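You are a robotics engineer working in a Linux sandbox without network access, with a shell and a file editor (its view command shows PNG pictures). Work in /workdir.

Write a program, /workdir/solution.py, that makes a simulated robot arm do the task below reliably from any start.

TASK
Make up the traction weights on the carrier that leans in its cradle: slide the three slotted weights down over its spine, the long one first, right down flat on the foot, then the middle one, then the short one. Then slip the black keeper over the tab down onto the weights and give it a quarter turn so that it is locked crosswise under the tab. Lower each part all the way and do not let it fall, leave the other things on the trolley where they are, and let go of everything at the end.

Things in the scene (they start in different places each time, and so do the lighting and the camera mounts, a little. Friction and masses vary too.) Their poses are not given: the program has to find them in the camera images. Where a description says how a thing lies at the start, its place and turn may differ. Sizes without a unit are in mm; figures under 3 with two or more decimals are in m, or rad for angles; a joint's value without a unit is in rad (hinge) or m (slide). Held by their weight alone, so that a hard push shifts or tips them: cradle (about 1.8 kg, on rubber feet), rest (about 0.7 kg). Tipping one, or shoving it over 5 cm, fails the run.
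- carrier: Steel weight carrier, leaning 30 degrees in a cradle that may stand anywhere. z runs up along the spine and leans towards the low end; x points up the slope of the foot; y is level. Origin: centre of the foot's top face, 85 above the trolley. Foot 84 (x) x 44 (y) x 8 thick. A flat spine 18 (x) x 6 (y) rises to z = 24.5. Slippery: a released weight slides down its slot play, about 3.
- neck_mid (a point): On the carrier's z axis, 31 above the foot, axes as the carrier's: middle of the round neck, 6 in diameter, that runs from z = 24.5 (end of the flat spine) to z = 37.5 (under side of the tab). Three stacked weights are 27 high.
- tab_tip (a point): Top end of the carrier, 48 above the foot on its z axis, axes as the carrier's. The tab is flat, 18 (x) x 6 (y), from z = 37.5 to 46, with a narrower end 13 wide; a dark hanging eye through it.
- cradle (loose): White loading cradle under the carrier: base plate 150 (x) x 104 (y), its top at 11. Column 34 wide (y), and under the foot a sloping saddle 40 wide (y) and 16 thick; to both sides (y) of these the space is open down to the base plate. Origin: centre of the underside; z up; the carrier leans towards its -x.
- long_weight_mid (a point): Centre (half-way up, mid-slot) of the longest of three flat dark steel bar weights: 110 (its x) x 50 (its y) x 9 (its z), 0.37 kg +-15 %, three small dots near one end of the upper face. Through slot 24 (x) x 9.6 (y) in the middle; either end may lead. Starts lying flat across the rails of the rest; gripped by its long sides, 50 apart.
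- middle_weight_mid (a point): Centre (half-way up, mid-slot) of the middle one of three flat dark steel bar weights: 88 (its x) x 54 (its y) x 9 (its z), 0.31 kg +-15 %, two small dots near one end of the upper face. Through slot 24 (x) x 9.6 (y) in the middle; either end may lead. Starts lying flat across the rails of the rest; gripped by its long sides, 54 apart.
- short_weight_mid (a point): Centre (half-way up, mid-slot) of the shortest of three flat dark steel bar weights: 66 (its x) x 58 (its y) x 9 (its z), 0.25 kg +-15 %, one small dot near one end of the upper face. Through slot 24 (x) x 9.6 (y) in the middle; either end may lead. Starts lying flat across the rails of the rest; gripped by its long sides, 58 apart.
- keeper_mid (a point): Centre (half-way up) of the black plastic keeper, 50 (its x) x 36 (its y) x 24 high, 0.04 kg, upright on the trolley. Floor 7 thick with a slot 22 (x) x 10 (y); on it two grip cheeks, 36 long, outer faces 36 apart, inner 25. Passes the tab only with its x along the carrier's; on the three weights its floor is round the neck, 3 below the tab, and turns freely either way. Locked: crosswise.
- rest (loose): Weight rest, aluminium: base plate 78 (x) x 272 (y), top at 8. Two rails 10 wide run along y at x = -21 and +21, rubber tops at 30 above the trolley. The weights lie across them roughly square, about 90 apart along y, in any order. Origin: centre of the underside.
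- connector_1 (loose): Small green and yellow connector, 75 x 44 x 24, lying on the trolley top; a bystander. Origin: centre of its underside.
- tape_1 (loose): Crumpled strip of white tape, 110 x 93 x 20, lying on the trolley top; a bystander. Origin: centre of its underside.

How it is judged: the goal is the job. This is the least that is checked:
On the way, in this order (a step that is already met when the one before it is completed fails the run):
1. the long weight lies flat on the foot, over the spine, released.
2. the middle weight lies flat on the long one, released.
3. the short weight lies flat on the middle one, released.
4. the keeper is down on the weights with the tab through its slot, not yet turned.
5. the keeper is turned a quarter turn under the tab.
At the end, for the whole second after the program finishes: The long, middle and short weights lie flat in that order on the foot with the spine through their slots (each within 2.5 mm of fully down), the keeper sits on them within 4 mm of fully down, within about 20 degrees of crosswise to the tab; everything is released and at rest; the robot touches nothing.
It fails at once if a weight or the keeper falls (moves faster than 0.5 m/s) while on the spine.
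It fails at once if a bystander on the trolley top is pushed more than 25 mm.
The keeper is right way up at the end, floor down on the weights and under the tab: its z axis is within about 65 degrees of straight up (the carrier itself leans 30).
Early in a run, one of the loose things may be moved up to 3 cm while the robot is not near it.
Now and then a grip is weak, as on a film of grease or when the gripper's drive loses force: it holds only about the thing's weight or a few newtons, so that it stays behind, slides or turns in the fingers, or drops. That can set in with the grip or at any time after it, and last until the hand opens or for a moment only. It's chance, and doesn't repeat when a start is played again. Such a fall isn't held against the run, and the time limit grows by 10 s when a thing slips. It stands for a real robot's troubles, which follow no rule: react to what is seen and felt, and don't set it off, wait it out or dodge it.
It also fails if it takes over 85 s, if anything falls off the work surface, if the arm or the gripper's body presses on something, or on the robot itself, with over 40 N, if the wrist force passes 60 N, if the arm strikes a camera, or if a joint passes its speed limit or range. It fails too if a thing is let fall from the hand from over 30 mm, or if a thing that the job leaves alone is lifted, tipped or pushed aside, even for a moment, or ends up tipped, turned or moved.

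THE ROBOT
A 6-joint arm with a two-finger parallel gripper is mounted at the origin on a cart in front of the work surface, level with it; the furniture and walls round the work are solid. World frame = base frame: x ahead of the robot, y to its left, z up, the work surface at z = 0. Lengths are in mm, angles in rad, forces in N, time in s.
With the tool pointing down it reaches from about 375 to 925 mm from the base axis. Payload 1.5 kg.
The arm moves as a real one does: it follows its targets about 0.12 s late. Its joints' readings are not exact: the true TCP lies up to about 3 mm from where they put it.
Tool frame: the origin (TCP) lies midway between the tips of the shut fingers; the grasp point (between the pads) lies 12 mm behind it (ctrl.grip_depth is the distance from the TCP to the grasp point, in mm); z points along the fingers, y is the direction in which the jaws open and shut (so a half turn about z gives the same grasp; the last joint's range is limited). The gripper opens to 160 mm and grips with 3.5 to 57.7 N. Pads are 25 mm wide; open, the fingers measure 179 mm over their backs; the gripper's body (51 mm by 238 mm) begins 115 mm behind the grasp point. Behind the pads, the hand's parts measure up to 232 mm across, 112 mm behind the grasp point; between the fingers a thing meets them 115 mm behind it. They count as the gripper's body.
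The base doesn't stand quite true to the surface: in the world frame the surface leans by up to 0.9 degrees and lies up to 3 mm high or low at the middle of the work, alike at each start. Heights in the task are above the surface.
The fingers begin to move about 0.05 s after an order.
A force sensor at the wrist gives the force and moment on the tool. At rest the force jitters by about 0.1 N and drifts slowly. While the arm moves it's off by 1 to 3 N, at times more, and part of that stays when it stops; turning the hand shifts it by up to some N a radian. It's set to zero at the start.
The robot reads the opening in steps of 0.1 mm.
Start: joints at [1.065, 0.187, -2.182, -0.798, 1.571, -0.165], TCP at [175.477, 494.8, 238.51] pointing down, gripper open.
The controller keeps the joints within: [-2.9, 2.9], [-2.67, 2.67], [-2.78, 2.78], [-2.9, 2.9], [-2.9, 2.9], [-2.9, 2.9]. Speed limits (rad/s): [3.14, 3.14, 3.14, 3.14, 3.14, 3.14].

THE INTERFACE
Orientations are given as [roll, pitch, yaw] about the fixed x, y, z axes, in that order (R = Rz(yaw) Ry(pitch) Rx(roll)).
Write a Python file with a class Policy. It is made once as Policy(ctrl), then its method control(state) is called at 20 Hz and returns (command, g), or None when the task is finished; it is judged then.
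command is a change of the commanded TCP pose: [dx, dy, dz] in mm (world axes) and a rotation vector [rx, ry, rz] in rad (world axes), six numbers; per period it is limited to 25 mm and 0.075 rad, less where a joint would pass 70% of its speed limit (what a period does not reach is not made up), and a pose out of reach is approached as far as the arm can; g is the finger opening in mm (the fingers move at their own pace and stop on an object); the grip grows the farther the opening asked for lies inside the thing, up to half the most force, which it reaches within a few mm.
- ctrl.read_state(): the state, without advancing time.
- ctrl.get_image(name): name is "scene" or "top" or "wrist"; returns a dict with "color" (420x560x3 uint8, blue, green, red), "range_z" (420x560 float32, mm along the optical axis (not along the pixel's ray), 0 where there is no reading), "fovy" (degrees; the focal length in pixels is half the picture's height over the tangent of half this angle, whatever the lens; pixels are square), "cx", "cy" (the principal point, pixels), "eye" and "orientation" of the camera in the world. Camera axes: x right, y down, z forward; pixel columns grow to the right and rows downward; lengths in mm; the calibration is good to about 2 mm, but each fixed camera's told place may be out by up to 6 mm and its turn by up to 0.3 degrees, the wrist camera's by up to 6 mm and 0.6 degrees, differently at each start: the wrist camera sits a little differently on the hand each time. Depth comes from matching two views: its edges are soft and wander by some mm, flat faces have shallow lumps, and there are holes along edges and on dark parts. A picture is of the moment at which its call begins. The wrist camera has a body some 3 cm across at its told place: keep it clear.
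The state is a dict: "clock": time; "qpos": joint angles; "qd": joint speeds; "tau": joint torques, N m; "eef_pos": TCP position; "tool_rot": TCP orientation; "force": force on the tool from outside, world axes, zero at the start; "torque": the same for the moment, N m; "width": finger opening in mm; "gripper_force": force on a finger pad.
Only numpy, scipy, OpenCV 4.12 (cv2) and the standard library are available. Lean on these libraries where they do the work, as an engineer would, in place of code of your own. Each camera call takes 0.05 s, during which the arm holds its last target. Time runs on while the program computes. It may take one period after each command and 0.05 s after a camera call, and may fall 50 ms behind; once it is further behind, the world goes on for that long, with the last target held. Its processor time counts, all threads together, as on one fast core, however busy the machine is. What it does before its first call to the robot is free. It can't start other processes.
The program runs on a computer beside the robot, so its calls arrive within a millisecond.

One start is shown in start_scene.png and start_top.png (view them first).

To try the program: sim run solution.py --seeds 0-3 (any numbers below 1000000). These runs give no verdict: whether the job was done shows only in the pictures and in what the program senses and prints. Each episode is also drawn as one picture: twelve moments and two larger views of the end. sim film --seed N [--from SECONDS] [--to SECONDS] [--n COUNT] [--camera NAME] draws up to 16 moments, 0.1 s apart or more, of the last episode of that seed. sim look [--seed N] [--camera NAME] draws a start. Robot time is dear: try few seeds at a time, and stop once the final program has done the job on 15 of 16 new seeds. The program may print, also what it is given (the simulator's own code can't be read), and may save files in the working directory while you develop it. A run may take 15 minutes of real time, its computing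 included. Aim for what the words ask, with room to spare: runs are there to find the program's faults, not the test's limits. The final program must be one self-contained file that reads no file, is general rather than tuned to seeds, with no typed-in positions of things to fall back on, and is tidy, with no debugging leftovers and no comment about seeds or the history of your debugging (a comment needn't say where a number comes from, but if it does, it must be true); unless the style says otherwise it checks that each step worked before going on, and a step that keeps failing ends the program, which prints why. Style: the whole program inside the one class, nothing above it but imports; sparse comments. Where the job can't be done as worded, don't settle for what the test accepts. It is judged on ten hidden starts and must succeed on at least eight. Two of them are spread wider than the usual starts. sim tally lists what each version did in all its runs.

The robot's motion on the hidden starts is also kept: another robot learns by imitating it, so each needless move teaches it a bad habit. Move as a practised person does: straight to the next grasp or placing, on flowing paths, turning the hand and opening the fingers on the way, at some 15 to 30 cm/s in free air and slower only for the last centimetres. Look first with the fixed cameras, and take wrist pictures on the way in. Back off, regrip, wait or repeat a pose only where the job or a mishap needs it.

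View /workdir/start_scene.png

View /workdir/start_top.png

```bash
cd /workdir; ls -la; sim --help; nproc; python3 -c "import sys,cv2,scipy;print(sys.version,cv2.__version__,scipy.__version__)"; python3 -c "import matplotlib"
```

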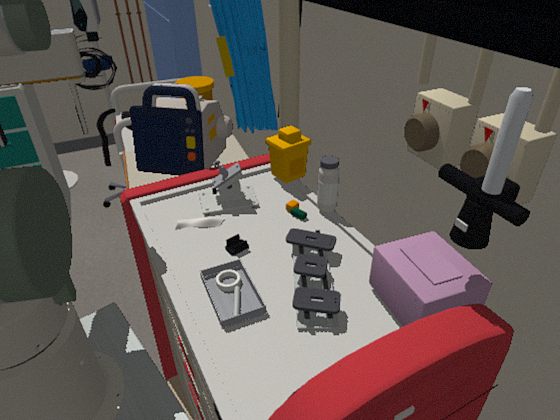

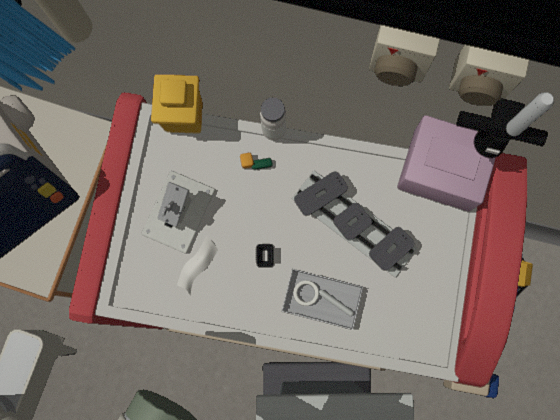

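```text
total 824
drwxr-xr-x  3 agent agent   4096 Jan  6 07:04 .
drwxr-xr-x 23 root  root    4096 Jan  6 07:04 ..
drwxr-xr-x  2 agent agent   4096 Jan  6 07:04 pics
-rw-r--r--  1 agent agent 426787 Jan  1  1970 start_scene.png
-rw-r--r--  1 agent agent 398754 Jan  1  1970 start_top.png
usage: sim [-h] {run,look,film,tally} ...

positional arguments:
  {run,look,film,tally}

options:
  -h, --help            show this help message and exit
4
3.13.15 (main, Aug  5 2026, 12:25:43) [GCC 15.3.0] 4.12.0 1.16.1
Traceback (most recent call last):
  File "<string>", line 1, in <module>
    import matplotlib
ModuleNotFoundError: No module named 'matplotlib'
```

```bash
cd /workdir; for c in run look film tally; do sim $c --help; done; ls pics; sim tally
```

```text
usage: sim run [-h] [--seeds SEEDS] [--film] program

positional arguments:
  program

options:
  -h, --help     show this help message and exit
  --seeds SEEDS
  --film
usage: sim look [-h] [--seed SEED] [--camera CAMERA]

options:
  -h, --help       show this help message and exit
  --seed SEED
  --camera CAMERA
usage: sim film [-h] [--seed SEED] [--from START] [--to STOP] [--n N]
                [--camera CAMERA]

options:
  -h, --help       show this help message and exit
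  --seed SEED
  --from START
  --to STOP
  --n N
  --camera CAMERA
usage: sim tally [-h] [program]

positional arguments:
  program

options:
  -h, --help  show this help message and exit
no runs yet
```

```bash
cd /workdir; mkdir -p d; cat > grab.py <<'E'
import numpy as np, pickle, os, glob
class Policy:
    def __init__(s, ctrl):
        s.c=ctrl
    def control(s, st):
        out={'st':st}
        for n in ('top','scene','wrist'):
            out[n]=s.c.get_image(n)
        out['top2']=s.c.get_image('top')
        k=len(glob.glob('/workdir/d/s*.pkl'))
        name='/workdir/d/s_%d.pkl'%int(abs(out['top']['eye'][0]*1000+out['top']['eye'][1]*1e5))
        pickle.dump(out,open(name,'wb'))
        print(name, [a for a in dir(s.c) if a[0]!='_'], s.c.grip_depth)
        print(st)
        for n in ('top','scene','wrist'):
            print(n,{k:v for k,v in out[n].items() if k not in('color','range_z')})
        return None
E
time sim run grab.py --seeds 0-7; ls d pics
```

```text
seed 0: ran (1.5 s)
  peaks (forces smoothed over 0.04 s; joint_speed as a share of its limit): {'wrist_N': 0.13, 'joint_speed': 0.0}
  printed:
    /workdir/d/s_10448174.pkl ['MotionError', 'get_image', 'grip_depth', 'read_state'] 11.5
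    {'clock': 0.0, 'qpos': array([ 1.0649087 ,  0.18706504, -2.18967464, -0.79189509,  1.57097182,
           -0.16520492]), 'qd': array([ 1.30905249e-04,  7.84304828e-05, -1.69793079e-03,  2.19146819e-04,
           -1.09206121e-03, -3.58643697e-04]), 'tau': array([-6.14187057e-01, -3.47205585e+01,  1.96566723e+01, -4.98913876e+00,
           -4.11833015e-02, -1.01914445e-04]), 'eef_pos': array([172.55380769, 489.73712984, 233.71888726]), 'tool_rot': array([-3.13910911,  0.01382812,  1.23012956]), 'force': array([0., 0., 0.]), 'torque': array([-7.85358480e-05, -1.10502447e-03,  6.68440795e-04]), 'gripper_force': 0.0, 'width': 160.00799999999998}
    top {'fovy': 34.693796807630264, 'cx': 282.625193776102, 'cy': 221.28790328095164, 'eye': array([ 316.4272028 ,  101.31746991, 1398.95637302]), 'orientation': array([-2.99047943,  0.00699007, -1.56821324])}
    scene {'fovy': 54.0680686287304, 'cx': 272.8347765924172, 'cy': 206.94855070083912, 'eye': array([  47.53100294, -530.14701153,  597.13413376]), 'orientation': array([-2.15561584,  0.04281763, -0.65287313])}
    wrist {'fovy': 61.90121070880312, 'cx': 277.907172189121, 'cy': 212.703520040868, 'eye': array([213.46963121, 549.51334991, 432.11521655]), 'orientation': array([ 2.91037390e+00,  2.71406871e-03, -3.41154732e-01])}
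seed 1: ran (1.5 s)
  peaks (forces smoothed over 0.04 s; joint_speed as a share of its limit): {'wrist_N': 0.13, 'joint_speed': 0.0}
  printed:
    /workdir/d/s_9382984.pkl ['MotionError', 'get_image', 'grip_depth', 'read_state'] 11.5
    {'clock': 0.0, 'qpos': array([ 1.06491102,  0.18706717, -2.18967788, -0.7918974 ,  1.57097247,
           -0.16519879]), 'qd': array([-0.0005472 ,  0.00055644, -0.0015533 ,  0.00058645,  0.00079488,
            0.00049696]), 'tau': array([-6.13353627e-01, -3.47255983e+01,  1.96585744e+01, -4.98856801e+00,
           -3.69363275e-02,  1.93976119e-03]), 'eef_pos': array([172.55190335, 489.73651394, 233.71686418]), 'tool_rot': array([-3.13910804,  0.01383104,  1.23012575]), 'force': array([0., 0., 0.]), 'torque': array([0.01280786, 0.00853808, 0.00482614]), 'gripper_force': 0.0, 'width': 160.00799999999998}
    top {'fovy': 34.693796807630264, 'cx': 282.625193776102, 'cy': 221.28790328095164, 'eye': array([ 316.14902216,   90.6683555 , 1394.37795641]), 'orientation': array([-3.01514626,  0.00491086, -1.58994242])}
    scene {'fovy': 54.0680686287304, 'cx': 272.8347765924172, 'cy': 206.94855070083912, 'eye': array([  63.73400081, -511.78648891,  599.77709153]), 'orientation': array([-2.15211319,  0.01786748, -0.6524436 ])}
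    wrist {'fovy': 61.90121070880312, 'cx': 277.907172189121, 'cy': 212.703520040868, 'eye': array([213.47347587, 549.51146367, 432.11786548]), 'orientation': array([ 2.91037390e+00,  2.71406871e-03, -3.41154732e-01])}
seed 2: ran (1.5 s)
  peaks (forces smoothed over 0.04 s; joint_speed as a share of its limit): {'wrist_N': 0.13, 'joint_speed': 0.0}
  printed:
    /workdir/d/s_8590676.pkl ['MotionError', 'get_image', 'grip_depth', 'read_state'] 11.5
    {'clock': 0.0, 'qpos': array([ 1.06491414,  0.18706725, -2.18967639, -0.79189531,  1.57096995,
           -0.16519693]), 'qd': array([-6.69478213e-04, -5.57863920e-05, -9.23715105e-05,  9.81058061e-04,
            3.19740429e-04, -1.07967590e-03]), 'tau': array([-6.14173251e-01, -3.47289861e+01,  1.96565221e+01, -4.98921538e+00,
           -4.08345679e-02, -4.40767852e-03]), 'eef_pos': array([172.55107131, 489.73687697, 233.71704659]), 'tool_rot': array([-3.13911045,  0.01383213,  1.23012701]), 'force': array([0., 0., 0.]), 'torque': array([-0.00019662,  0.0018607 ,  0.00140314]), 'gripper_force': 0.0, 'width': 160.00799999999998}
    top {'fovy': 34.693796807630264, 'cx': 282.625193776102, 'cy': 221.28790328095164, 'eye': array([ 302.76817014,   82.8790826 , 1423.33959904]), 'orientation': array([-2.99521038,  0.01625938, -1.60005936])}
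    scene {'fovy': 54.0680686287304, 'cx': 272.8347765924172, 'cy': 206.94855070083912, 'eye': array([  42.96953837, -530.5258782 ,  605.77858848]), 'orientation': array([-2.16331611,  0.01167622, -0.64460854])}
    wrist {'fovy': 61.90121070880312, 'cx': 277.907172189121, 'cy': 212.703520040868, 'eye': array([213.47915058, 549.5078911 , 432.12162992]), 'orientation': array([ 2.91037390e+00,  2.71406871e-03, -3.41154732e-01])}
seed 3: ran (1.5 s)
  peaks (forces smoothed over 0.04 s; joint_speed as a share of its limit): {'wrist_N': 0.13, 'joint_speed': 0.0}
  printed:
    /workdir/d/s_8567991.pkl ['MotionError', 'get_image', 'grip_depth', 'read_state'] 11.5
    {'clock': 0.0, 'qpos': array([ 1.06491189,  0.18706683, -2.1896787 , -0.79189557,  1.57097559,
           -0.16520001]), 'qd': array([-0.00083097,  0.00087353, -0.00060863,  0.00117625, -0.00046814,
           -0.0008494 ]), 'tau': array([-6.17389951e-01, -3.47346779e+01,  1.96556562e+01, -4.98490359e+00,
           -3.90209634e-02, -2.19037975e-03]), 'eef_pos': array([172.5502888 , 489.73629282, 233.71630924]), 'tool_rot': array([-3.13910457,  0.0138328 ,  1.23012785]), 'force': array([0., 0., 0.]), 'torque': array([-0.01008292,  0.00157926,  0.00768646]), 'gripper_force': 0.0, 'width': 160.00799999999998}
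    top {'fovy': 34.693796807630264, 'cx': 282.625193776102, 'cy': 221.28790328095164, 'eye': array([ 317.95632141,   82.50034814, 1418.07006193]), 'orientation': array([-3.00795868,  0.01354207, -1.58329144])}
    scene {'fovy': 54.0680686287304, 'cx': 272.8347765924172, 'cy': 206.94855070083912, 'eye': array([  52.57367363, -518.88874267,  610.03428214]), 'orientation': array([-2.15170576, -0.00781879, -0.61095191])}
    wrist {'fovy': 61.90121070880312, 'cx': 277.907172189121, 'cy': 212.703520040868, 'eye': array([213.47201972, 549.51056214, 432.11670876]), 'orientation': array([ 2.91037390e+00,  2.71406871e-03, -3.41154732e-01])}
seed 4: ran (1.5 s)
  peaks (forces smoothed over 0.04 s; joint_speed as a share of its limit): {'wrist_N': 0.13, 'joint_speed': 0.0}
  printed:
    /workdir/d/s_9208940.pkl ['MotionError', 'get_image', 'grip_depth', 'read_state'] 11.5
    {'clock': 0.0, 'qpos': array([ 1.06491156,  0.18706726, -2.18967704, -0.79189371,  1.57097295,
           -0.16520017]), 'qd': array([-0.00046662,  0.00061579, -0.00099486,  0.00018956, -0.00072702,
           -0.00012539]), 'tau': array([-6.14843505e-01, -3.47319680e+01,  1.96556390e+01, -4.98769128e+00,
           -4.42716650e-02, -3.74236218e-03]), 'eef_pos': array([172.5512279 , 489.73614661, 233.71643012]), 'tool_rot': array([-3.13910706,  0.01383386,  1.23012768]), 'force': array([0., 0., 0.]), 'torque': array([ 0.00178863, -0.00334533,  0.01565453]), 'gripper_force': 0.0, 'width': 160.00799999999998}
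    top {'fovy': 34.693796807630264, 'cx': 282.625193776102, 'cy': 221.28790328095164, 'eye': array([ 318.29798622,   88.90642121, 1390.93337013]), 'orientation': array([-2.98877885,  0.00503801, -1.60341816])}
    scene {'fovy': 54.0680686287304, 'cx': 272.8347765924172, 'cy': 206.94855070083912, 'eye': array([  59.1996585 , -508.18416989,  621.52193145]), 'orientation': array([-2.18864609,  0.01185379, -0.6522174 ])}
    wrist {'fovy': 61.90121070880312, 'cx': 277.907172189121, 'cy': 212.703520040868, 'eye': array([213.47345611, 549.512463  , 432.11794754]), 'orientation': array([ 2.91037390e+00,  2.71406871e-03, -3.41154732e-01])}
seed 5: ran (1.5 s)
  peaks (forces smoothed over 0.04 s; joint_speed as a share of its limit): {'wrist_N': 0.13, 'joint_speed': 0.0}
  printed:
    /workdir/d/s_9174563.pkl ['MotionError', 'get_image', 'grip_depth', 'read_state'] 11.5
    {'clock': 0.0, 'qpos': array([ 1.06491206,  0.18706481, -2.18967764, -0.79189911,  1.5709734 ,
           -0.16520308]), 'qd': array([-9.29916695e-05,  1.41847749e-03, -1.19400709e-03, -2.47950430e-04,
            2.77895224e-05, -3.74061465e-04]), 'tau': array([-6.14463349e-01, -3.47390120e+01,  1.96517895e+01, -4.98591988e+00,
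           -4.53031827e-02,  1.50057531e-04]), 'eef_pos': array([172.55157821, 489.73755773, 233.71852028]), 'tool_rot': array([-3.13910778,  0.01382663,  1.23013108]), 'force': array([0., 0., 0.]), 'torque': array([-0.01506578, -0.0052988 , -0.00128532]), 'gripper_force': 0.0, 'width': 160.00799999999998}
    top {'fovy': 34.693796807630264, 'cx': 282.625193776102, 'cy': 221.28790328095164, 'eye': array([ 293.07929251,   88.81483949, 1421.2470062 ]), 'orientation': array([-2.98321735,  0.00803994, -1.59051566])}
    scene {'fovy': 54.0680686287304, 'cx': 272.8347765924172, 'cy': 206.94855070083912, 'eye': array([  54.44999175, -502.49961079,  598.57127805]), 'orientation': array([-2.13090723,  0.02693705, -0.67273355])}
    wrist {'fovy': 61.90121070880312, 'cx': 277.907172189121, 'cy': 212.703520040868, 'eye': array([213.47659421, 549.50876116, 432.1198703 ]), 'orientation': array([ 2.91037390e+00,  2.71406871e-03, -3.41154732e-01])}
seed 6: ran (1.5 s)
  peaks (forces smoothed over 0.04 s; joint_speed as a share of its limit): {'wrist_N': 0.13, 'joint_speed': 0.0}
  printed:
    /workdir/d/s_7309286.pkl ['MotionError', 'get_image', 'grip_depth', 'read_state'] 11.5
    {'clock': 0.0, 'qpos': array([ 1.06490849,  0.18706442, -2.18967773, -0.79189657,  1.57096918,
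           -0.16519733]), 'qd': array([-8.89549578e-04,  1.22902042e-03, -6.43702897e-04,  1.12130060e-04,
           -5.88576820e-04, -5.22325708e-05]), 'tau': array([-6.16038599e-01, -3.47323737e+01,  1.96562678e+01, -4.98408964e+00,
           -3.71564034e-02,  7.93321981e-05]), 'eef_pos': array([172.5539995 , 489.73575798, 233.71816395]), 'tool_rot': array([-3.13911165,  0.01382955,  1.23012176]), 'force': array([0., 0., 0.]), 'torque': array([ 0.00186343, -0.01008226,  0.00695209]), 'gripper_force': 0.0, 'width': 160.00799999999998}
    top {'fovy': 34.693796807630264, 'cx': 282.625193776102, 'cy': 221.28790328095164, 'eye': array([ 300.86854419,   70.08417621, 1421.88022736]), 'orientation': array([-2.99807209,  0.01064144, -1.54719602])}
    scene {'fovy': 54.0680686287304, 'cx': 272.8347765924172, 'cy': 206.94855070083912, 'eye': array([  65.56191701, -502.50658622,  622.52280878]), 'orientation': array([-2.16495274,  0.03134435, -0.65811152])}
    wrist {'fovy': 61.90121070880312, 'cx': 277.907172189121, 'cy': 212.703520040868, 'eye': array([213.47273996, 549.51111145, 432.11729179]), 'orientation': array([ 2.91037390e+00,  2.71406871e-03, -3.41154732e-01])}
seed 7: ran (1.5 s)
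  peaks (forces smoothed over 0.04 s; joint_speed as a share of its limit): {'wrist_N': 0.13, 'joint_speed': 0.0}
  printed:
    /workdir/d/s_10279798.pkl ['MotionError', 'get_image', 'grip_depth', 'read_state'] 11.5
    {'clock': 0.0, 'qpos': array([ 1.06490934,  0.18706734, -2.18967822, -0.7919    ,  1.57097297,
           -0.16520233]), 'qd': array([-0.00075047,  0.00042063, -0.00066413,  0.00071557,  0.00053867,
           -0.00092546]), 'tau': array([-6.14943300e-01, -3.47280405e+01,  1.96531527e+01, -4.98042439e+00,
           -4.37794453e-02, -6.98404238e-03]), 'eef_pos': array([172.55285827, 489.73675079, 233.71715074]), 'tool_rot': array([-3.13910784,  0.0138289 ,  1.23012761]), 'force': array([0., 0., 0.]), 'torque': array([ 0.01188118, -0.00414128, -0.01096994]), 'gripper_force': 0.0, 'width': 160.00799999999998}
    top {'fovy': 34.693796807630264, 'cx': 282.625193776102, 'cy': 221.28790328095164, 'eye': array([ 317.43001773,   99.62368661, 1391.16535989]), 'orientation': array([-3.00726182, -0.01615213, -1.58618056])}
    scene {'fovy': 54.0680686287304, 'cx': 272.8347765924172, 'cy': 206.94855070083912, 'eye': array([  33.56540955, -523.45177367,  594.31649576]), 'orientation': array([-2.12478096,  0.02841238, -0.68744939])}
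    wrist {'fovy': 61.90121070880312, 'cx': 277.907172189121, 'cy': 212.703520040868, 'eye': array([213.47537864, 549.50964992, 432.11907595]), 'orientation': array([ 2.91037390e+00,  2.71406871e-03, -3.41154732e-01])}
8 run
d:
s_10279798.pkl
s_10448174.pkl
s_7309286.pkl
s_8567991.pkl
s_8590676.pkl
s_9174563.pkl
s_9208940.pkl
s_9382984.pkl

pics:

real	0m12.781s
user	0m0.021s
sys	0m0.009s
```

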